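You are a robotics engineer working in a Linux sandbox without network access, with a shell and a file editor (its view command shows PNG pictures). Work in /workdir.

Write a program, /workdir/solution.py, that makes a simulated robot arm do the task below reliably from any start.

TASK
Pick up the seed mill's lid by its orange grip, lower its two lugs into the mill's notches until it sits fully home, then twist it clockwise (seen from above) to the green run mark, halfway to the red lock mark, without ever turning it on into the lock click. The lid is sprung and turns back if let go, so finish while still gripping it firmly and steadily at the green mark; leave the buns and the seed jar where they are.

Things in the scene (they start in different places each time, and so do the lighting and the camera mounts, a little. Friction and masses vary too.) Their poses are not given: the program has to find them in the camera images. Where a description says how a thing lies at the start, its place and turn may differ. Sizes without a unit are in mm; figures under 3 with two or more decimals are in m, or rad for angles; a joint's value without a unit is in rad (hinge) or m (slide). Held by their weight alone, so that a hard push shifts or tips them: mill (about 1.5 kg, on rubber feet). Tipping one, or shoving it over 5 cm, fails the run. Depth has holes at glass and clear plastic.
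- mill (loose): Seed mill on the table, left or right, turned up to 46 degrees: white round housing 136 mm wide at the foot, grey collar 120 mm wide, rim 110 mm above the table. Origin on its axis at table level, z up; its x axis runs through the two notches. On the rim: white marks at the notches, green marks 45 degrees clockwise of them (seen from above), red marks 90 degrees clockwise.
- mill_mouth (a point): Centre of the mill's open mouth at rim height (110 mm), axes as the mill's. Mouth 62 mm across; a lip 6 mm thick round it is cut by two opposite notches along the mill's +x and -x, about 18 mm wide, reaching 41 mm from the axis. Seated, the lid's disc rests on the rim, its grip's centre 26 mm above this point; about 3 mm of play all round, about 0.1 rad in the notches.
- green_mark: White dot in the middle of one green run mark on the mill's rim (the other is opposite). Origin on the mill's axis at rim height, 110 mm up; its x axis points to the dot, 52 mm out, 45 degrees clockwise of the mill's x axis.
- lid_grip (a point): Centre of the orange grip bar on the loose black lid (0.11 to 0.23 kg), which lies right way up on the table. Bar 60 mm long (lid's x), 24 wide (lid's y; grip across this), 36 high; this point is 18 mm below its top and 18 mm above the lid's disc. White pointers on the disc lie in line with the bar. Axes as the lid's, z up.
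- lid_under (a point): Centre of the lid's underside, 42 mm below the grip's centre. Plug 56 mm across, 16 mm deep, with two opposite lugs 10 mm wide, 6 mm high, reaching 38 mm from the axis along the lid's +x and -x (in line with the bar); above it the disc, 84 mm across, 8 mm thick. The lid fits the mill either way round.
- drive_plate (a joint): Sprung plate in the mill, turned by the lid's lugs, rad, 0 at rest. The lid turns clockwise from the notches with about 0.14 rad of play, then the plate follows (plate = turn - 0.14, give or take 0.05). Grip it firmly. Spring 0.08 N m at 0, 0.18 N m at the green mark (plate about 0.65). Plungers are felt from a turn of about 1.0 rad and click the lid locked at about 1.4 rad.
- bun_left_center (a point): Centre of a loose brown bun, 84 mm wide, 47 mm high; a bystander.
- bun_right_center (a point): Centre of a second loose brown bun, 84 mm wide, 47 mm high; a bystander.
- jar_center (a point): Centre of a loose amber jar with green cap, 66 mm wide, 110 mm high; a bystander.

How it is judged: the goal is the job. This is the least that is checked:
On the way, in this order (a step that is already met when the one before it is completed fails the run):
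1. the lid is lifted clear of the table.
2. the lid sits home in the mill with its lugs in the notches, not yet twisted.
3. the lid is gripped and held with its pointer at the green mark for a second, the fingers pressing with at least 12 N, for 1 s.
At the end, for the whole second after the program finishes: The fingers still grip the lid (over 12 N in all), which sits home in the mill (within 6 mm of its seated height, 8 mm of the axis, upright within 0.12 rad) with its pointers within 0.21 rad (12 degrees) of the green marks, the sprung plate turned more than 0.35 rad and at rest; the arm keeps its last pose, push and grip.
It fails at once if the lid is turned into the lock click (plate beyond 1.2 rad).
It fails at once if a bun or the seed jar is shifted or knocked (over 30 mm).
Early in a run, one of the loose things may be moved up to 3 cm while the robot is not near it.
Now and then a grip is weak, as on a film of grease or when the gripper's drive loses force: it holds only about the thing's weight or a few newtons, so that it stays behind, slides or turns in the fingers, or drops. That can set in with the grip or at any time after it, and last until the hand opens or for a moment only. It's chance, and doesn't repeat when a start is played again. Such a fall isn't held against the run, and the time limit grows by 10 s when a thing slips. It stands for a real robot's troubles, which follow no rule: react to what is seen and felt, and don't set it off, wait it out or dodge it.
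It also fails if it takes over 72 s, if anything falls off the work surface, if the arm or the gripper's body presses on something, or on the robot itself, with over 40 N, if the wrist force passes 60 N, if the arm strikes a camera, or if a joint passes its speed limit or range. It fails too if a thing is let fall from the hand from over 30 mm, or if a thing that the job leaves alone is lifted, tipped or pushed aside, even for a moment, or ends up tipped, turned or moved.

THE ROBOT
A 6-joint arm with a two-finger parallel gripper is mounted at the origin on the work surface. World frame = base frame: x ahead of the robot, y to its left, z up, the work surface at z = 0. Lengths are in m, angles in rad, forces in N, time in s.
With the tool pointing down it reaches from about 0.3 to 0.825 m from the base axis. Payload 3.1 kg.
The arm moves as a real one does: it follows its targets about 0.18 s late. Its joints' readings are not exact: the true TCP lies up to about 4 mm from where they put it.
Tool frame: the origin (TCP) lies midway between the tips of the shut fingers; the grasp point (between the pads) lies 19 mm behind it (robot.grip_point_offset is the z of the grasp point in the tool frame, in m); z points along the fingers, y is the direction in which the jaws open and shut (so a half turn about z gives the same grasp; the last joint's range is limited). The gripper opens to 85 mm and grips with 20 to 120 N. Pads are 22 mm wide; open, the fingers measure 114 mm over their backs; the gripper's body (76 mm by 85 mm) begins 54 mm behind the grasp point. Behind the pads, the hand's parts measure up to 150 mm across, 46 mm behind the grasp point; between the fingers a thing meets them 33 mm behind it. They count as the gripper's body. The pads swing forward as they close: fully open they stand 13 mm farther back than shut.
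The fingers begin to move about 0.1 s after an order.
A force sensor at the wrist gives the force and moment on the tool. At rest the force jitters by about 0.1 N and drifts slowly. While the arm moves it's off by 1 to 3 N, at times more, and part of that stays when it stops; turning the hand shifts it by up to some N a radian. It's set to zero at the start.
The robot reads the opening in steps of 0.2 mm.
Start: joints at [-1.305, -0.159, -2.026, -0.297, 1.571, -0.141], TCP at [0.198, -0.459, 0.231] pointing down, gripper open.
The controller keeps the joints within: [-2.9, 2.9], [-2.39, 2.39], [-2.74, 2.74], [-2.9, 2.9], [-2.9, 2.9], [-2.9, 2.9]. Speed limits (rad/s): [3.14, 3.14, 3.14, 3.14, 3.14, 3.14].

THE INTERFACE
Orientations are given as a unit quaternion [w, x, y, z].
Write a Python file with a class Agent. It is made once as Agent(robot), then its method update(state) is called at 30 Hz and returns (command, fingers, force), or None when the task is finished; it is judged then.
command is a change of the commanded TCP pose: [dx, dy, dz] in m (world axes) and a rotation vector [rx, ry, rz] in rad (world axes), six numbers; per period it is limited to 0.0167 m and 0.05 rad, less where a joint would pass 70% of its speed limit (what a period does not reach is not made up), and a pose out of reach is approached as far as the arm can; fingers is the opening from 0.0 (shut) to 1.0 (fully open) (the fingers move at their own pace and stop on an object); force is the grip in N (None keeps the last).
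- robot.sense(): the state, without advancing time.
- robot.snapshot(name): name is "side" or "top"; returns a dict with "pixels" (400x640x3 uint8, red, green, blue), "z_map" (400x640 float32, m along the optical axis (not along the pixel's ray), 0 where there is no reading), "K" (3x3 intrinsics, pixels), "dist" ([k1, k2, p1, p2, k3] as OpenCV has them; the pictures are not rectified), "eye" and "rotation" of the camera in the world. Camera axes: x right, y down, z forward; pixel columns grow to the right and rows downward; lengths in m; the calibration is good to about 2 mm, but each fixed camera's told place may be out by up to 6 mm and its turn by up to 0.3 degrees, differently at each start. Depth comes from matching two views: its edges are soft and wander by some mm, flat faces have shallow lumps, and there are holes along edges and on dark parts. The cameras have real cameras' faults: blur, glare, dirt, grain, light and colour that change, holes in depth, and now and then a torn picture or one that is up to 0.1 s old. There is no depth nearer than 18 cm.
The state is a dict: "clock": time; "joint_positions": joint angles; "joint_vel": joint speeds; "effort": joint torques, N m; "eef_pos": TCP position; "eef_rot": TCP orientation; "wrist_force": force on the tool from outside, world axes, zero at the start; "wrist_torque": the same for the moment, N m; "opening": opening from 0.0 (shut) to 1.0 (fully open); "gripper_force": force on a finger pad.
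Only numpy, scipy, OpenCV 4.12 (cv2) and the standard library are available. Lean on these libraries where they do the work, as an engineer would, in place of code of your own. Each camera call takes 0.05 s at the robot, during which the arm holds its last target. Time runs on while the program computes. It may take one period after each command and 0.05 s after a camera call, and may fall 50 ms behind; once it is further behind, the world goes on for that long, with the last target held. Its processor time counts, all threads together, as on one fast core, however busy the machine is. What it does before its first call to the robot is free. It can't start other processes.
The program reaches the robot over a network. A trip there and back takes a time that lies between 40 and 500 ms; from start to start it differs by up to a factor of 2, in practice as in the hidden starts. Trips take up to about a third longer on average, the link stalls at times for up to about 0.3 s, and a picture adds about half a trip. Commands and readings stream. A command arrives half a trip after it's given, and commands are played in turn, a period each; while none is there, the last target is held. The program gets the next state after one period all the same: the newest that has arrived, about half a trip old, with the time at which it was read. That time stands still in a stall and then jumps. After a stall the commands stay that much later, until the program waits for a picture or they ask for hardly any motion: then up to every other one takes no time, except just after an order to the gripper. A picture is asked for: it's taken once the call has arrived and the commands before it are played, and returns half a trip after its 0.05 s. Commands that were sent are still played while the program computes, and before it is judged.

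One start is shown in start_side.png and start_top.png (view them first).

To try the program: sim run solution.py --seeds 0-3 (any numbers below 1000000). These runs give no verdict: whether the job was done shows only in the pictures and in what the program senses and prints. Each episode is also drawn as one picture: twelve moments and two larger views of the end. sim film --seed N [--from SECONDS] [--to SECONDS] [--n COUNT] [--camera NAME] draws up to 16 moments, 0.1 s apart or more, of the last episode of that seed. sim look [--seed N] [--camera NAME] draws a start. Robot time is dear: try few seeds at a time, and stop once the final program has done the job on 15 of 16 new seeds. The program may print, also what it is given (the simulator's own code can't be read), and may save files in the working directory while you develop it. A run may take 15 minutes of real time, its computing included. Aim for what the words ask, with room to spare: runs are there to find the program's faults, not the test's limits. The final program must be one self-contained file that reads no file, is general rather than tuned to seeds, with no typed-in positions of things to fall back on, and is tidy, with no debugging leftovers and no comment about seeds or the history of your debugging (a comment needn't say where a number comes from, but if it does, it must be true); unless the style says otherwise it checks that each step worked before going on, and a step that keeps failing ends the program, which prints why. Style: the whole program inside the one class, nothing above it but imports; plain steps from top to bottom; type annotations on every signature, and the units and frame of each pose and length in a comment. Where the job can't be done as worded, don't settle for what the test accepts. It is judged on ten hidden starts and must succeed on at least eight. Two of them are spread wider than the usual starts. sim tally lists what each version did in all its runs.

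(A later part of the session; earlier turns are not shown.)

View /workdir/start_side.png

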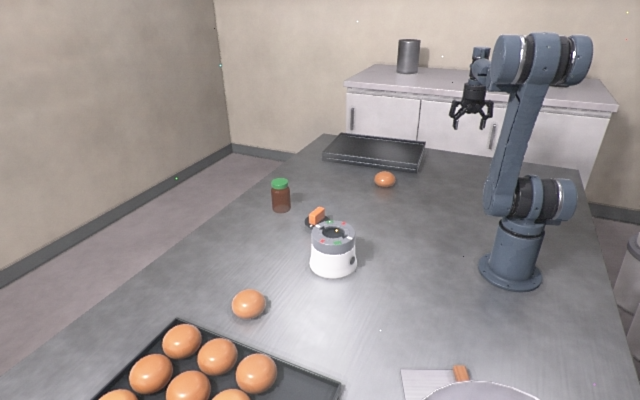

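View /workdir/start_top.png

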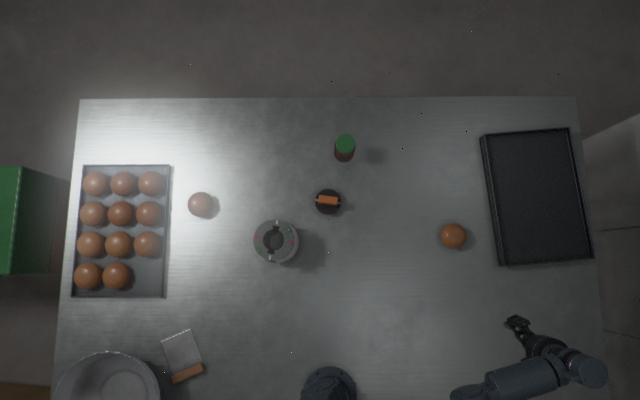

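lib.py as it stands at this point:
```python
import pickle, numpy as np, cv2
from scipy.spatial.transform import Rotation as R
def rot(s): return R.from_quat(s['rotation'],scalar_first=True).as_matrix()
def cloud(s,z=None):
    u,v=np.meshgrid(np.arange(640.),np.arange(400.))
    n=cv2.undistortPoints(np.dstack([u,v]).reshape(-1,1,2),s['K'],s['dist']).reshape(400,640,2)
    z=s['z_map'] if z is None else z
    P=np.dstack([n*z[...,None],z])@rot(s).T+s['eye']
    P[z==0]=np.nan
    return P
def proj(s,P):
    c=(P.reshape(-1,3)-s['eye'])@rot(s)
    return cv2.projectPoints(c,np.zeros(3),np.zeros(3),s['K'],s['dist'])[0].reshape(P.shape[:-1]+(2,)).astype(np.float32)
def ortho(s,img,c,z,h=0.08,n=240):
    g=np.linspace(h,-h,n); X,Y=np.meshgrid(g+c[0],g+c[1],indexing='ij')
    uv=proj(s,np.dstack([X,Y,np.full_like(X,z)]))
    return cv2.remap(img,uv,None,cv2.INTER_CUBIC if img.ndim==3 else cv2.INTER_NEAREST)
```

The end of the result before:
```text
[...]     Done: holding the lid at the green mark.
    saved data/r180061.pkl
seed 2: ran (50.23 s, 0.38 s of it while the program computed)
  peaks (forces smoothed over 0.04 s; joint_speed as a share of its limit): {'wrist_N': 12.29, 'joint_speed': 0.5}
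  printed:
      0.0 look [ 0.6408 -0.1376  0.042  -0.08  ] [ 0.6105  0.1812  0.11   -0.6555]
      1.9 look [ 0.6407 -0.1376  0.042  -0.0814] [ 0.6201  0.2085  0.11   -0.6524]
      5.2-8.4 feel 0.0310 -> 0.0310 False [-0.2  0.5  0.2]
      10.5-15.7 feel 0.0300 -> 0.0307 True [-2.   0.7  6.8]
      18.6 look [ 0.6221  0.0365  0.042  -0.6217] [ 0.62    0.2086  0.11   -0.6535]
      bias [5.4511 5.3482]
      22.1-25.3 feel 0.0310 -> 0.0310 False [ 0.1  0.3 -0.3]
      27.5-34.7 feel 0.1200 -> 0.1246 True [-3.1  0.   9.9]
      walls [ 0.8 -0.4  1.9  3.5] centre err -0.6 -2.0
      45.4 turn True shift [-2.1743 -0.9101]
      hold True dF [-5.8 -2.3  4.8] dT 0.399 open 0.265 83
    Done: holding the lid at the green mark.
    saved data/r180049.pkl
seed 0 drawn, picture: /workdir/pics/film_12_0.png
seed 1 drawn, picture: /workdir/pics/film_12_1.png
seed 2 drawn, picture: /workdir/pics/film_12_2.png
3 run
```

View /workdir/pics/film_12_0.png

```bash
cd /workdir; cat > v5.py <<'E'
from lib import *; import sys
np.set_printoptions(precision=4,suppress=True,linewidth=200)
d=pickle.load(open(sys.argv[1],'rb')); t0,t1,k=map(float,sys.argv[2:5])
for tag,st,h,f in d['log'][::int(k)]:
    if t0<st['clock']<t1:
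        r=R.from_quat(st['eef_rot'],scalar_first=True).as_matrix()
        print(f"{st['clock']:.2f} {tag:5}",h,((st['eef_pos']-h[:3])*1e3).round(1),round(np.arctan2(r[1,0],r[0,0])-h[3],3),r[:2,2].round(3),st['wrist_force'].round(1),st['wrist_torque'].round(2),round(st['opening'],3),round(st['gripper_force']))
E
python3 v5.py data/r180047.pkl 26 52 6;python3 v5.py data/r180047.pkl 11.5 19 6
```

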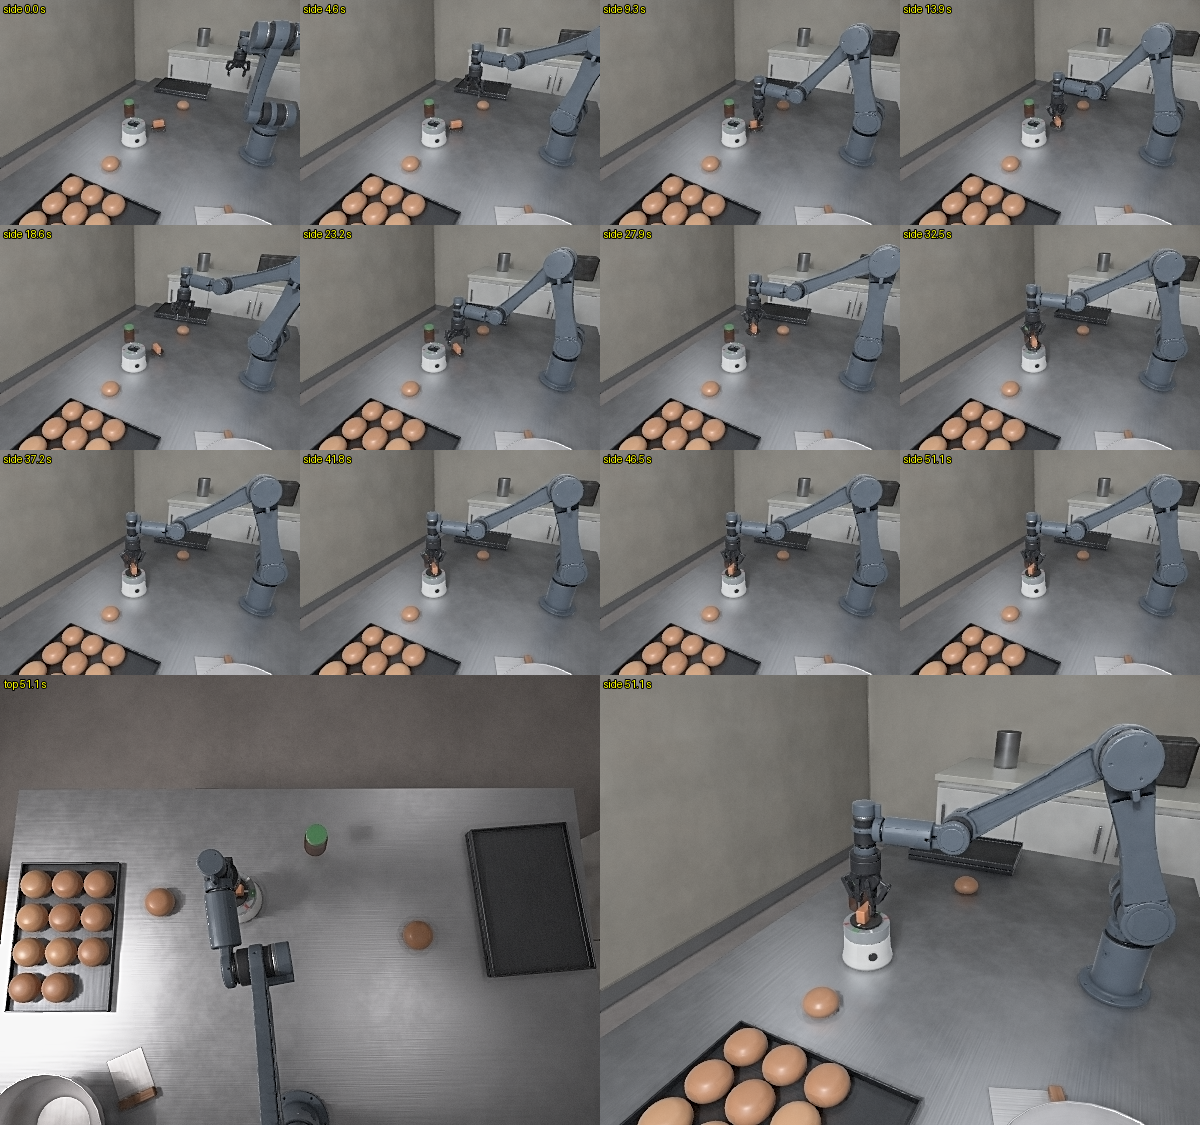

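```text
26.08       [ 0.5385  0.0077  0.031  -0.7503] [0.5 0.8 0. ] 0.002 [0. 0.] [-1.1  0.1  0.3] [ 0.01  0.03 -0.  ] 0.843 0
26.28       [ 0.5385  0.0077  0.031  -0.7503] [ 0.5  0.8 -0. ] 0.002 [0. 0.] [-1.1  0.2  0.3] [0.   0.03 0.02] 0.499 0
26.48       [ 0.5385  0.0077  0.031  -0.7503] [0.7 0.3 0.3] 0.002 [ 0.001 -0.001] [-1.4 -0.3 -1.1] [-0.01  0.11  0.01] 0.265 82
26.68       [ 0.5385  0.0077  0.0414 -0.7503] [  0.7   0.4 -10.1] 0.002 [ 0.001 -0.001] [-1.   0.2  1.3] [ 0.05  0.06 -0.01] 0.265 82
26.88       [ 0.5385  0.0077  0.101  -0.7503] [  0.7   0.4 -69.7] 0.002 [ 0.001 -0.001] [-1.   0.1  1.5] [ 0.01  0.05 -0.01] 0.265 82
26.92       [ 0.5385  0.0077  0.1606 -0.7503] [   0.7    0.4 -129.3] 0.002 [ 0.001 -0.001] [0.3 0.4 1.4] [ 0.01 -0.16  0.01] 0.265 82
27.27       [ 0.543   0.0154  0.171  -0.752 ] [ -7.2  -7.4 -93.9] 0.003 [-0.008 -0.   ] [ 0.   0.  -1.6] [ 0.01 -0.03  0.  ] 0.265 82
27.47       [ 0.5683  0.0656  0.171  -0.762 ] [-33.  -57.7 -57.2] 0.013 [-0.013  0.   ] [-1.   1.1 -0.2] [-0.01  0.03  0.01] 0.265 82
27.67       [ 0.5924  0.132   0.171  -0.7741] [ -54.9 -124.3  -15.6] 0.023 [-0.007 -0.   ] [-1.8  0.3 -0.4] [-0.01  0.06  0.01] 0.265 82
27.87       [ 0.6013  0.1664  0.171  -0.7799] [ -50.4 -142.6   -1.8] 0.015 [ 0.001 -0.004] [-1.8 -1.1  0.1] [0.05 0.05 0.01] 0.265 82
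28.07 feel  [ 0.6013  0.1664  0.171  -0.7799] [-24.2 -86.9  -0.6] 0.006 [ 0.    -0.008] [-0.4 -0.3  0.3] [-0.02  0.01  0.02] 0.265 82
28.27 feel  [ 0.6013  0.1664  0.171  -0.7799] [ -6.1 -27.4  -0.8] 0.003 [ 0.    -0.007] [-1.7  0.5 -1.8] [ 0.04 -0.03  0.01] 0.265 82
28.42 feel  [ 0.6013  0.1664  0.171  -0.7799] [-2.  -6.2 -0.8] 0.003 [-0.    -0.002] [-1.4 -0.3 -0.6] [-0.02 -0.    0.  ] 0.265 82
28.67 feel  [ 0.6013  0.1664  0.171  -0.7799] [ 0.1 -0.1 -0.2] 0.002 [0. 0.] [-0.7  0.1 -1.3] [0.01 0.03 0.01] 0.265 82
28.88 feel  [ 0.6013  0.1664  0.1703 -0.7799] [0.4 0.5 0.6] 0.002 [0. 0.] [-1.   0.  -1.3] [0.01 0.04 0.  ] 0.265 82
29.07 feel  [ 0.6013  0.1664  0.167  -0.7799] [0.4 0.7 4. ] 0.002 [0. 0.] [-0.8 -0.  -1.2] [-0.01  0.05  0.01] 0.265 82
29.27 feel  [ 0.6013  0.1664  0.1657 -0.7799] [0.3 0.8 4. ] 0.002 [-0.002  0.   ] [-1.  -0.1 -1.1] [0.01 0.03 0.01] 0.265 82
29.48 feel  [ 0.6013  0.1664  0.1651 -0.7799] [1.8 1.  4.3] 0.002 [0.003 0.001] [-0.8  0.2 -1.3] [-0.    0.03  0.01] 0.265 82
29.68 feel  [ 0.6013  0.1664  0.1629 -0.7799] [1.2 0.9 3.7] 0.002 [0.001 0.001] [-1.1  0.1 -1.8] [0.01 0.03 0.01] 0.265 82
29.87 feel  [ 0.6013  0.1664  0.1615 -0.7799] [0.8 0.9 4. ] 0.002 [0.001 0.001] [-0.9  0.2 -1.1] [ 0.01  0.03 -0.  ] 0.265 82
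30.06 feel  [ 0.6013  0.1664  0.1591 -0.7799] [0.5 0.8 4. ] 0.002 [0. 0.] [-0.9  0.1 -1. ] [0.   0.03 0.  ] 0.265 82
30.15 feel  [ 0.6013  0.1664  0.1582 -0.7799] [0.5 0.8 4. ] 0.002 [0. 0.] [-1.1 -0.1 -0.9] [ 0.    0.02 -0.  ] 0.265 82
30.48 feel  [ 0.6013  0.1664  0.1554 -0.7799] [0.4 0.8 4. ] 0.002 [0. 0.] [-1.   0.1 -1.3] [-0.    0.04 -0.  ] 0.265 82
30.68 feel  [ 0.6013  0.1664  0.1544 -0.7799] [0.5 0.8 4. ] 0.002 [0. 0.] [-0.9 -0.  -0.9] [-0.    0.02  0.  ] 0.265 82
30.88 feel  [ 0.6013  0.1664  0.1519 -0.7799] [0.4 0.8 4. ] 0.002 [0. 0.] [-1.   0.1 -1. ] [0.01 0.04 0.01] 0.265 82
31.07 feel  [ 0.6013  0.1664  0.1504 -0.7799] [0.5 0.8 4. ] 0.002 [0. 0.] [-1.1 -0.1 -0.9] [ 0.01  0.03 -0.  ] 0.265 82
31.27 feel  [ 0.6013  0.1664  0.1481 -0.7799] [0.4 0.8 4. ] 0.002 [0. 0.] [-0.8  0.5 -1.5] [0.   0.02 0.01] 0.265 82
31.48 feel  [ 0.6013  0.1664  0.1464 -0.7799] [0.5 0.8 4. ] 0.002 [0. 0.] [-0.9  0.2 -0.8] [ 0.01  0.05 -0.01] 0.265 82
31.68 feel  [ 0.6013  0.1664  0.1442 -0.7799] [0.4 0.8 4. ] 0.002 [0. 0.] [-0.8  0.2 -1. ] [0.01 0.03 0.  ] 0.265 82
31.82 feel  [ 0.6013  0.1664  0.1429 -0.7799] [0.5 0.8 4. ] 0.002 [0. 0.] [-0.6  0.2 -0.8] [0.02 0.02 0.01] 0.265 82
32.07 feel  [ 0.6013  0.1664  0.1409 -0.7799] [0.4 0.8 3.4] 0.002 [0. 0.] [-0.8  0.3 -1.1] [ 0.02  0.02 -0.  ] 0.265 82
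32.27 feel  [ 0.6013  0.1664  0.1393 -0.7799] [0.5 0.8 4. ] 0.002 [0. 0.] [-1.   0.  -1.3] [0.01 0.03 0.  ] 0.265 82
32.48 feel  [ 0.6013  0.1664  0.1369 -0.7799] [0.4 0.8 4. ] 0.002 [0. 0.] [-0.9  0.4 -0.6] [0.01 0.04 0.01] 0.265 82
32.67 feel  [ 0.6013  0.1664  0.1353 -0.7799] [0.5 0.8 4. ] 0.002 [0. 0.] [-0.9 -0.1 -0.9] [ 0.02  0.03 -0.  ] 0.265 82
32.86 feel  [ 0.6013  0.1664  0.1329 -0.7799] [0.4 0.8 4. ] 0.002 [0. 0.] [-1.   0.1 -1.2] [-0.    0.04  0.01] 0.265 82
33.08 feel  [ 0.6013  0.1664  0.1308 -0.7799] [0.5 0.8 4. ] 0.002 [0. 0.] [-0.7  0.2 -0.9] [0.01 0.04 0.01] 0.265 82
33.27 feel  [ 0.6013  0.1664  0.1289 -0.7799] [0.4 0.8 3.8] 0.002 [0. 0.] [-0.4  0.2 -0.9] [ 0.01  0.02 -0.01] 0.265 82
33.48 feel  [ 0.6013  0.1664  0.1272 -0.7799] [0.4 0.8 3.3] 0.002 [0. 0.] [-0.7  0.5 -1. ] [0.03 0.04 0.02] 0.265 82
33.66 feel  [ 0.6013  0.1664  0.1259 -0.7799] [0.4 0.8 3. ] 0.002 [0. 0.] [-0.7  0.1 -1. ] [0.01 0.03 0.01] 0.265 82
33.88 feel  [ 0.6013  0.1664  0.1247 -0.7799] [0.4 0.8 2.5] 0.002 [0. 0.] [-0.7 -0.1 -1. ] [-0.    0.02  0.  ] 0.265 82
34.07 feel  [ 0.6013  0.1664  0.1235 -0.7799] [0.4 0.8 2.4] 0.002 [0. 0.] [-1.   0.  -1.2] [-0.    0.03  0.  ] 0.265 82
34.27 feel  [ 0.6013  0.1664  0.1223 -0.7799] [0.8 0.8 3. ] 0.002 [0.002 0.   ] [-1.5 -0.1  1.9] [-0.07  0.25 -0.02] 0.265 82
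34.47 feel  [ 0.6013  0.1664  0.1244 -0.7799] [1.4 0.7 0.9] 0.002 [ 0.004 -0.   ] [-2.8  0.1  7.1] [-0.18  0.7  -0.03] 0.265 83
34.67 feel  [ 0.6013  0.1664  0.1244 -0.7799] [2.  0.6 0.9] 0.002 [ 0.007 -0.001] [-3.5  0.1 10.2] [-0.19  0.96 -0.02] 0.265 83
34.88 feel  [ 0.6013  0.1664  0.1244 -0.7799] [2.  0.6 0.9] 0.002 [ 0.007 -0.001] [-3.7  0.2 10.3] [-0.19  0.96 -0.03] 0.265 83
35.08       [ 0.6013  0.1664  0.1244 -0.7799] [2.  0.6 0.9] 0.002 [ 0.007 -0.001] [-3.6 -0.1 10.3] [-0.2   0.97 -0.02] 0.265 83
35.27       [ 0.6013  0.1664  0.1274 -0.7799] [ 2.   0.6 -2.1] 0.002 [ 0.007 -0.001] [-3.6  0.  10.3] [-0.2   0.98 -0.05] 0.265 83
35.48       [ 0.6013  0.1664  0.1274 -0.7799] [ 2.   0.6 -2.1] 0.002 [ 0.006 -0.001] [-2.6  0.2 10.3] [-0.14  0.72 -0.02] 0.265 83
35.67       [ 0.6013  0.1664  0.1274 -0.7799] [ 1.6  0.5 -2.2] 0.002 [ 0.005 -0.001] [ 2.2  1.1 11.4] [ 0.05 -0.23  0.  ] 0.265 83
35.87       [ 0.6013  0.1664  0.1274 -0.7799] [ 1.4  0.5 -2.2] 0.002 [ 0.004 -0.001] [ 2.   1.  10.7] [ 0.01 -0.22  0.02] 0.265 83
36.07       [ 0.6013  0.1664  0.1274 -0.7799] [ 1.3  0.5 -2.2] 0.002 [ 0.004 -0.001] [ 2.2  1.  10.6] [ 0.01 -0.25  0.01] 0.265 83
36.27       [ 0.6014  0.1662  0.1274 -0.7799] [ 1.2  0.6 -2.2] 0.002 [ 0.004 -0.001] [ 2.1  1.  10.8] [ 0.03 -0.26  0.02] 0.265 83
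36.48       [ 0.602   0.1657  0.1274 -0.7799] [ 0.6  1.1 -2.2] 0.002 [ 0.004 -0.001] [ 2.2  1.  10.7] [ 0.02 -0.25  0.03] 0.265 83
36.68       [ 0.6025  0.1652  0.1274 -0.7799] [ 0.1  1.6 -2.2] 0.002 [ 0.004 -0.001] [ 2.   0.9 10.6] [ 0.03 -0.24  0.02] 0.265 83
36.87       [ 0.603   0.1647  0.1274 -0.7799] [-0.4  2.1 -2.2] 0.002 [ 0.004 -0.001] [ 1.6  0.8 10.3] [-0.01 -0.22  0.01] 0.265 83
37.08       [ 0.6035  0.1642  0.1274 -0.7799] [-0.9  2.7 -2.2] 0.002 [ 0.003 -0.001] [1.4 0.8 8.7] [ 0.02 -0.16  0.01] 0.265 83
37.27       [ 0.604   0.1637  0.1274 -0.7799] [-1.4  3.2 -2.2] 0.002 [ 0.002 -0.001] [0.9 0.7 7.4] [ 0.02 -0.12  0.01] 0.265 83
37.47       [ 0.6045  0.1632  0.1274 -0.7799] [-1.9  3.7 -2.2] 0.002 [ 0.002 -0.001] [0.5 0.8 6.2] [-0.   -0.05  0.02] 0.265 83
37.67       [ 0.605   0.1627  0.1274 -0.7799] [-2.4  4.2 -2.2] 0.003 [ 0.001 -0.002] [-0.2  0.4  5.2] [-0.02  0.04 -0.01] 0.265 83
37.88       [ 0.6013  0.1664  0.1274 -0.7799] [ 1.7 -0.6 -2. ] 0.004 [-0.002  0.001] [-1.4  0.   0.2] [-0.01  0.03  0.01] 0.265 82
38.08       [ 0.6013  0.1664  0.1274 -0.7799] [ 2.4 -1.8 -1.8] 0.003 [-0.003  0.001] [-2.2  1.3 -1. ] [ 0.24  0.29 -0.  ] 0.265 82
38.27       [ 0.6013  0.1664  0.1274 -0.7799] [ 2.4 -1.7 -1.8] 0.001 [-0.003  0.001] [-1.4  0.8 -1.5] [ 0.15  0.15 -0.  ] 0.265 82
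38.45       [ 0.6013  0.1664  0.1274 -0.7799] [ 2.1 -0.7 -0.5] 0.001 [-0.001 -0.   ] [-0.8  0.2 -0.9] [0.   0.01 0.01] 0.265 82
38.67       [ 0.6009  0.1667  0.1274 -0.7799] [ 1.  -0.  -0.4] 0.002 [-0.001 -0.   ] [-0.9  0.3 -1.4] [-0.01  0.02  0.  ] 0.265 82
38.88       [ 0.6004  0.1672  0.1274 -0.7799] [ 1.  -0.2 -0.3] 0.002 [-0.001 -0.   ] [-0.9  0.2 -1.2] [0.01 0.04 0.01] 0.265 82
39.05       [ 0.5999  0.1677  0.1274 -0.7799] [ 1.4 -0.2 -0. ] 0.002 [-0.  0.] [-0.7  0.2 -1. ] [0.01 0.02 0.02] 0.265 82
39.28       [ 0.5994  0.1682  0.1274 -0.7799] [ 1.5 -0.6  0. ] 0.002 [ 0.001 -0.002] [-0.8  0.  -1.1] [-0.03 -0.02  0.  ] 0.265 82
39.48       [ 0.5989  0.1687  0.1274 -0.7799] [ 1.6 -1.4  0. ] 0.002 [ 0.001 -0.005] [-0.8  0.2 -0.9] [-0.02 -0.03  0.  ] 0.265 82
39.65       [ 0.5984  0.1692  0.1274 -0.7799] [ 1.9 -2.2  0. ] 0.0 [ 0.001 -0.003] [-0.6  0.2 -1.1] [-0.01 -0.03  0.02] 0.265 82
39.88       [ 0.5979  0.1698  0.1274 -0.7799] [ 2.1 -3.  -0. ] -0.002 [ 0.    -0.001] [-0.4 -0.  -1.2] [-0.02 -0.06  0.  ] 0.265 82
40.08       [ 0.5973  0.1703  0.1274 -0.7799] [ 2.5 -3.4  0.1] -0.002 [ 0.001 -0.001] [ 0.6 -2.5 -1.6] [-0.65 -0.42  0.04] 0.265 82
40.28       [ 0.6013  0.1664  0.1274 -0.7799] [-2.   1.4  0.3] -0.002 [ 0.002 -0.002] [ 2.4 -3.9 -1.8] [-0.98 -0.71  0.02] 0.265 82
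40.48       [ 0.6013  0.1664  0.1274 -0.7799] [-2.2  1.7  0.3] -0.001 [ 0.002 -0.002] [ 2.4 -4.2 -2. ] [-0.99 -0.73  0.05] 0.265 82
40.67       [ 0.6009  0.166   0.1274 -0.7799] [-1.9  2.1  0.3] -0.0 [ 0.002 -0.002] [ 2.8 -3.9 -2.2] [-0.92 -0.83  0.01] 0.265 82
40.87       [ 0.6004  0.1655  0.1274 -0.7799] [-1.3  2.6  0.3] 0.001 [ 0.002 -0.002] [ 3.  -3.4 -2.4] [-0.87 -0.9  -0.  ] 0.265 82
41.07       [ 0.5999  0.165   0.1274 -0.7799] [-0.8  3.   0.3] 0.001 [ 0.002 -0.001] [ 2.5 -2.4 -1.9] [-0.6  -0.75 -0.01] 0.265 82
41.27       [ 0.5994  0.1645  0.1274 -0.7799] [-0.1  3.3  0.4] 0.003 [0.001 0.001] [-0.4 -0.3 -1.5] [-0.09 -0.04  0.01] 0.265 82
41.48       [ 0.5989  0.164   0.1274 -0.7799] [1.  2.8 0.8] 0.003 [0.002 0.002] [-0.8  0.4 -1.3] [0.01 0.02 0.01] 0.265 82
41.68       [ 0.5984  0.1635  0.1274 -0.7799] [1.8 2.3 0.8] 0.002 [0.002 0.002] [-1.1  0.3 -1.2] [ 0.01  0.03 -0.  ] 0.265 82
41.88       [ 0.5979  0.163   0.1274 -0.7799] [2.5 2.3 0.8] 0.002 [0.002 0.002] [-0.9  0.2 -1.1] [0.   0.03 0.02] 0.265 82
42.08       [ 0.5974  0.1625  0.1274 -0.7799] [2.9 2.3 0.5] 0.002 [0.001 0.002] [-0.7  0.2 -0.8] [-0.    0.04  0.02] 0.265 82
42.27       [ 0.5969  0.1619  0.1274 -0.7799] [ 1.4  2.4 -1.9] 0.002 [-0.003  0.003] [ 1.   0.5 -1.4] [ 0.11 -0.37  0.02] 0.265 82
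42.47       [ 0.5982  0.1633  0.1274 -0.7799] [-0.4  1.3 -0.7] 0.002 [-0.002  0.005] [ 3.9  1.8 -2.4] [ 0.41 -1.06 -0.  ] 0.265 82
42.68       [ 0.6013  0.1664  0.1249 -0.7799] [-4.1 -1.9  2.2] 0.003 [-0.001  0.005] [ 4.4  1.8 -2.4] [ 0.39 -1.13 -0.01] 0.265 82
42.88       [ 0.6013  0.1664  0.1244 -0.7799] [-3.4 -2.1  2.9] 0.003 [-0.001  0.004] [-1.2  0.1 -1.3] [-0.04  0.06  0.01] 0.265 82
43.07       [ 0.6013  0.1664  0.1244 -0.7799] [-1.2 -1.5  0.9] 0.001 [-0.002  0.001] [-1.8  0.5  1.8] [-0.08  0.19 -0.01] 0.265 83
43.27       [ 0.6013  0.1664  0.1244 -0.7799] [ 0.5 -0.9  0.8] 0.002 [ 0.001 -0.004] [-1.7 -0.7  3.3] [-0.07  0.33  0.02] 0.265 82
43.48 turn  [ 0.6013  0.1664  0.1244 -0.8099] [ 1.  -0.5  0.8] 0.032 [ 0.002 -0.004] [-1.9 -0.8  5. ] [-0.2   0.46  0.02] 0.265 83
43.67 turn  [ 0.6013  0.1664  0.1244 -0.8999] [ 1.1 -0.4  0.8] 0.121 [ 0.002 -0.003] [-1.9 -1.   5.7] [-0.28  0.49  0.06] 0.265 83
43.87 turn  [ 0.6013  0.1664  0.1244 -0.9899] [ 1.2 -0.3  0.8] 0.17 [ 0.002 -0.002] [-0.9 -1.7  5.6] [-0.33  0.2   0.06] 0.265 83
44.07 turn  [ 0.6013  0.1664  0.1244 -1.0799] [ 1.1 -0.3  0.8] 0.181 [ 0.002 -0.002] [-2.6 -1.9  6.6] [-0.47  0.68  0.17] 0.265 83
44.27 turn  [ 0.6013  0.1664  0.1244 -1.1699] [ 1.1 -0.4  0.8] 0.209 [ 0.002 -0.002] [-2.3 -1.8  6.5] [-0.57  0.76  0.19] 0.265 83
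44.47 turn  [ 0.6013  0.1664  0.1244 -1.2552] [ 1.2 -0.5  0.8] 0.215 [ 0.002 -0.003] [-2.8 -2.5  6.8] [-0.69  0.8   0.19] 0.265 83
44.66 turn  [ 0.6012  0.1663  0.1244 -1.3253] [ 1.2 -0.4  0.8] 0.2 [ 0.002 -0.003] [-2.5 -3.7  7.4] [-0.78  0.93  0.19] 0.265 83
44.86 turn  [ 0.6011  0.1661  0.1244 -1.3793] [ 1.2 -0.1  0.8] 0.167 [ 0.002 -0.002] [-5.2 -2.6  8.3] [-0.7   1.29  0.23] 0.265 83
45.08 turn  [ 0.6009  0.166   0.1244 -1.4243] [1.4 0.1 0.8] 0.129 [ 0.002 -0.002] [-6.2 -2.9  9.6] [-0.63  1.58  0.27] 0.265 83
45.28 turn  [ 0.6006  0.1659  0.1244 -1.4483] [1.7 0.3 0.8] 0.092 [ 0.002 -0.002] [-6.8 -2.2  9.5] [-0.66  1.67  0.26] 0.265 83
45.47 turn  [ 0.6002  0.1657  0.1244 -1.4723] [2.  0.4 0.8] 0.071 [ 0.002 -0.002] [-7.  -2.8  9.3] [-0.61  1.73  0.29] 0.265 83
45.67 turn  [ 0.5998  0.1655  0.1244 -1.4963] [2.4 0.7 0.8] 0.063 [ 0.002 -0.002] [-7.1 -2.5  9.6] [-0.59  1.76  0.31] 0.265 83
45.86 turn  [ 0.5994  0.1654  0.1244 -1.5203] [2.8 0.9 0.8] 0.065 [ 0.002 -0.002] [-6.  -2.3  9.2] [-0.57  1.58  0.35] 0.265 83
46.07 turn  [ 0.5991  0.1653  0.1244 -1.5496] [3.1 1.1 0.8] 0.07 [ 0.002 -0.002] [-6.1 -2.3  8.4] [-0.56  1.68  0.35] 0.265 83
46.27       [ 0.599   0.1652  0.1244 -1.5653] [3.3 1.3 0.8] 0.06 [ 0.002 -0.002] [-5.7 -2.4  8. ] [-0.55  1.67  0.36] 0.265 83
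46.48       [ 0.599   0.1652  0.1244 -1.5653] [3.3 1.5 0.8] 0.034 [ 0.003 -0.002] [-5.7 -2.   7.2] [-0.52  1.69  0.35] 0.265 83
46.67       [ 0.599   0.1652  0.1244 -1.5653] [3.2 1.7 0.8] 0.013 [ 0.003 -0.002] [-6.6 -2.1  9.9] [-0.56  1.83  0.4 ] 0.265 83
46.88       [ 0.599   0.1652  0.1244 -1.5653] [3.2 1.7 0.8] 0.008 [ 0.003 -0.002] [-6.5 -2.5 10.5] [-0.6   1.83  0.41] 0.265 83
47.08       [ 0.599   0.1652  0.1244 -1.5653] [3.1 1.7 0.8] 0.008 [ 0.003 -0.002] [-6.6 -2.6 10.6] [-0.6   1.86  0.39] 0.265 83
47.27       [ 0.599   0.1652  0.1244 -1.5653] [3.2 1.7 0.8] 0.008 [ 0.003 -0.002] [-6.5 -2.5 10.6] [-0.58  1.85  0.41] 0.265 83
47.48       [ 0.599   0.1652  0.1244 -1.5653] [3.2 1.7 0.8] 0.008 [ 0.003 -0.002] [-6.7 -2.5 10.6] [-0.6   1.85  0.41] 0.265 83
47.67       [ 0.599   0.1652  0.1244 -1.5653] [3.2 1.7 0.8] 0.008 [ 0.003 -0.002] [-6.4 -2.6 10.5] [-0.59  1.84  0.42] 0.265 83
47.88       [ 0.599   0.1652  0.1244 -1.5653] [3.2 1.7 0.8] 0.008 [ 0.003 -0.002] [-6.4 -2.5 10.6] [-0.59  1.85  0.42] 0.265 83
48.08       [ 0.599   0.1652  0.1244 -1.5653] [3.1 1.7 0.8] 0.008 [ 0.003 -0.002] [-6.5 -2.5 10.5] [-0.6   1.84  0.42] 0.265 83
48.25       [ 0.599   0.1652  0.1244 -1.5653] [3.2 1.7 0.8] 0.008 [ 0.003 -0.002] [-6.5 -2.5 10.6] [-0.59  1.85  0.42] 0.265 83
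48.48       [ 0.599   0.1652  0.1244 -1.5653] [3.1 1.7 0.8] 0.008 [ 0.003 -0.002] [-6.5 -2.6 10.5] [-0.6   1.84  0.41] 0.265 83
48.67       [ 0.599   0.1652  0.1244 -1.5653] [3.1 1.7 0.8] 0.008 [ 0.003 -0.002] [-6.3 -2.7 10.6] [-0.6   1.85  0.41] 0.265 83
48.88       [ 0.599   0.1652  0.1244 -1.5653] [3.2 1.7 0.8] 0.008 [ 0.003 -0.002] [-6.6 -2.5 10.6] [-0.58  1.85  0.42] 0.265 83
49.08       [ 0.599   0.1652  0.1244 -1.5653] [3.1 1.7 0.8] 0.008 [ 0.003 -0.002] [-6.4 -2.6 10.7] [-0.59  1.85  0.41] 0.265 83
49.27       [ 0.599   0.1652  0.1244 -1.5653] [3.1 1.7 0.8] 0.008 [ 0.003 -0.002] [-6.5 -2.6 10.5] [-0.59  1.85  0.42] 0.265 83
11.69 feel  [ 0.5443  0.0019  0.061  -0.7801] [-0.9  2.1  6.8] -0.046 [ 0.003 -0.   ] [-1.1 -0.5 -0.7] [-0.01  0.02  0.01] 0.265 81
11.88 feel  [ 0.5443  0.0019  0.061  -0.7801] [-1.6  1.5  3.2] -0.006 [-0.003  0.001] [-1.5 -0.5 -1.9] [-0.02  0.04  0.  ] 0.265 81
12.09 feel  [ 0.5443  0.0019  0.061  -0.7801] [-0.7  0.5  0.3] -0.001 [-0.002  0.001] [-0.6  0.1 -1.2] [-0.01  0.02 -0.  ] 0.265 81
12.28 feel  [ 0.5443  0.0019  0.0583 -0.7801] [-0.4  0.1  2.5] -0.0 [-0.001  0.001] [-0.9  0.1 -1.3] [-0.01 -0.   -0.  ] 0.265 81
12.48 feel  [ 0.5443  0.0019  0.0566 -0.7801] [-0.1  0.   4. ] -0.0 [-0.  0.] [-1.   0.4 -0.9] [0.02 0.03 0.  ] 0.265 81
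12.68 feel  [ 0.5443  0.0019  0.0544 -0.7801] [ 0.5 -0.1  4. ] -0.0 [0.001 0.   ] [-1.  -0.  -1.4] [-0.    0.02  0.  ] 0.265 81
12.88 feel  [ 0.5443  0.0019  0.0533 -0.7801] [ 1.1 -0.2  4. ] -0.0 [0.002 0.   ] [-1.   0.2 -1. ] [ 0.    0.02 -0.01] 0.265 81
13.08 feel  [ 0.5443  0.0019  0.0519 -0.7801] [ 1.5 -0.2  4. ] -0.0 [ 0.003 -0.   ] [-0.6  0.1 -0.9] [0.01 0.02 0.  ] 0.265 81
13.28 feel  [ 0.5443  0.0019  0.0499 -0.7801] [ 0.8 -0.1  4. ] -0.0 [0.002 0.   ] [-1.1 -0.1 -1.5] [0.   0.02 0.01] 0.265 81
13.48 feel  [ 0.5443  0.0019  0.0481 -0.7801] [ 0.2 -0.2  4. ] -0.0 [ 0.001 -0.   ] [-1.3  0.4 -1.1] [-0.    0.04  0.01] 0.265 81
13.69 feel  [ 0.5443  0.0019  0.0458 -0.7801] [-0.  -0.2  4. ] -0.0 [ 0. -0.] [-0.8  0.3 -1. ] [ 0.    0.02 -0.  ] 0.265 81
13.89 feel  [ 0.5443  0.0019  0.0439 -0.7801] [-0.1 -0.2  4. ] -0.0 [-0. -0.] [-0.9  0.1 -1.2] [ 0.    0.02 -0.  ] 0.265 81
14.08 feel  [ 0.5443  0.0019  0.0418 -0.7801] [-0.1 -0.2  4. ] -0.0 [-0. -0.] [-1.   0.3 -0.7] [0.01 0.04 0.01] 0.265 81
14.29 feel  [ 0.5443  0.0019  0.0397 -0.7801] [-0.1 -0.2  4. ] -0.0 [-0. -0.] [-0.9  0.3 -1. ] [0.   0.01 0.01] 0.265 81
14.49 feel  [ 0.5443  0.0019  0.038  -0.7801] [-0.1 -0.2  3.7] -0.0 [-0. -0.] [-0.9  0.1 -1. ] [0.01 0.02 0.01] 0.265 81
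14.68 feel  [ 0.5443  0.0019  0.0365 -0.7801] [-0.1 -0.2  3.3] -0.0 [-0. -0.] [-0.9  0.  -1.3] [-0.01  0.01 -0.  ] 0.265 81
14.88 feel  [ 0.5443  0.0019  0.0353 -0.7801] [-0.1 -0.2  2.6] -0.0 [-0. -0.] [-1.1 -0.2 -1.4] [-0.    0.01 -0.01] 0.265 81
15.08 feel  [ 0.5443  0.0019  0.0341 -0.7801] [-0.1 -0.2  2.4] -0.0 [-0. -0.] [-1.2  0.3 -1.1] [ 0.    0.02 -0.  ] 0.265 81
15.28 feel  [ 0.5443  0.0019  0.0329 -0.7801] [-0.1 -0.2  2.4] -0.0 [-0. -0.] [-0.9 -0.  -1.1] [0.   0.03 0.01] 0.265 81
15.47 feel  [ 0.5443  0.0019  0.0317 -0.7801] [-0.1 -0.2  2.4] -0.0 [-0. -0.] [-1.  -0.1 -1.2] [-0.    0.03 -0.  ] 0.265 81
15.69 feel  [ 0.5443  0.0019  0.0305 -0.7801] [-0.1 -0.2  2.3] -0.0 [-0. -0.] [-0.8 -0.1 -1.3] [-0.02  0.02  0.01] 0.265 81
15.86 feel  [ 0.5443  0.0019  0.03   -0.7801] [-0.1 -0.2  1.8] -0.0 [-0. -0.] [-0.8  0.1 -1.3] [-0.    0.03  0.02] 0.265 81
16.07 feel  [ 0.5443  0.0019  0.0306 -0.7801] [ 0.6 -0.3  0.9] -0.0 [ 0.002 -0.001] [-2.5  0.1  5.5] [0.03 0.59 0.01] 0.265 82
16.28 feel  [ 0.5443  0.0019  0.0306 -0.7801] [ 0.9 -0.3  0.9] -0.0 [ 0.003 -0.001] [-3.2  0.3  7.4] [0.06 0.76 0.  ] 0.265 83
16.48 feel  [ 0.5443  0.0019  0.0306 -0.7801] [ 0.9 -0.3  0.9] -0.0 [ 0.003 -0.001] [-3.1  0.4  7.5] [0.05 0.77 0.02] 0.265 83
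16.68       [ 0.5443  0.0019  0.0306 -0.7801] [ 0.9 -0.3  0.9] -0.0 [ 0.003 -0.001] [-3.2  0.3  7.4] [0.08 0.74 0.02] 0.265 83
16.88       [ 0.5443  0.0019  0.0306 -0.7801] [ 0.9 -0.3  0.9] -0.0 [ 0.003 -0.001] [-3.   0.2  7.5] [ 0.06  0.75 -0.01] 0.265 83
17.08       [ 0.5443  0.0019  0.0355 -0.7801] [ 0.2 -0.2 -4.9] -0.0 [ 0.001 -0.   ] [-1.  -0.1 -0.1] [-0.01  0.04 -0.01] 0.582 0
17.27       [ 0.5443  0.0019  0.0916 -0.7801] [  0.3  -0.2 -60.8] -0.0 [ 0.002 -0.   ] [-0.9 -0.1  0.3] [-0.    0.02  0.01] 0.699 0
17.48       [ 0.5443  0.0019  0.1627 -0.7801] [  -4.2   -0.2 -124.9] -0.001 [-0.013  0.002] [ 0.2  0.9 -1.6] [0.01 0.01 0.  ] 0.699 0
17.68       [ 0.5439  0.0012  0.19   -0.7801] [ -2.9   0.1 -96.7] -0.002 [-0.014  0.002] [-2.5  1.1 -0.2] [ 0.    0.02 -0.  ] 0.699 0
17.88       [ 0.5244 -0.0273  0.19   -0.7801] [ 18.5  28.4 -35.3] -0.002 [-0.009  0.001] [-0.1  0.8  0.5] [0.   0.03 0.01] 0.699 0
18.08       [ 0.4805 -0.0789  0.19   -0.7801] [58.3 76.3 -9.2] 0.002 [-0.009  0.001] [-0.8  1.5 -1.5] [0.07 0.03 0.01] 0.699 0
18.29       [ 0.421  -0.1291  0.19   -0.7801] [98.1 93.4  0.1] 0.001 [ 0.001 -0.   ] [0.4 0.2 0.5] [ 0.05 -0.01  0.01] 0.699 0
18.49       [ 0.3614 -0.1632  0.19   -0.7801] [113.3  77.3   1.5] -0.0 [ 0.002 -0.   ] [-0.8 -0.1 -0.2] [-0.01  0.01  0.  ] 0.699 0
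18.68       [ 0.3199 -0.1792  0.19   -0.7801] [106.4  48.7   2. ] -0.01 [-0.    -0.007] [-0.8  0.7 -0.7] [0.03 0.01 0.01] 0.699 0
18.88       [ 0.3106 -0.182   0.19   -0.7801] [66.8 24.8  2.6] -0.001 [-0.    -0.007] [-1.2  1.6 -0.2] [-0.02  0.06  0.  ] 0.699 0
```

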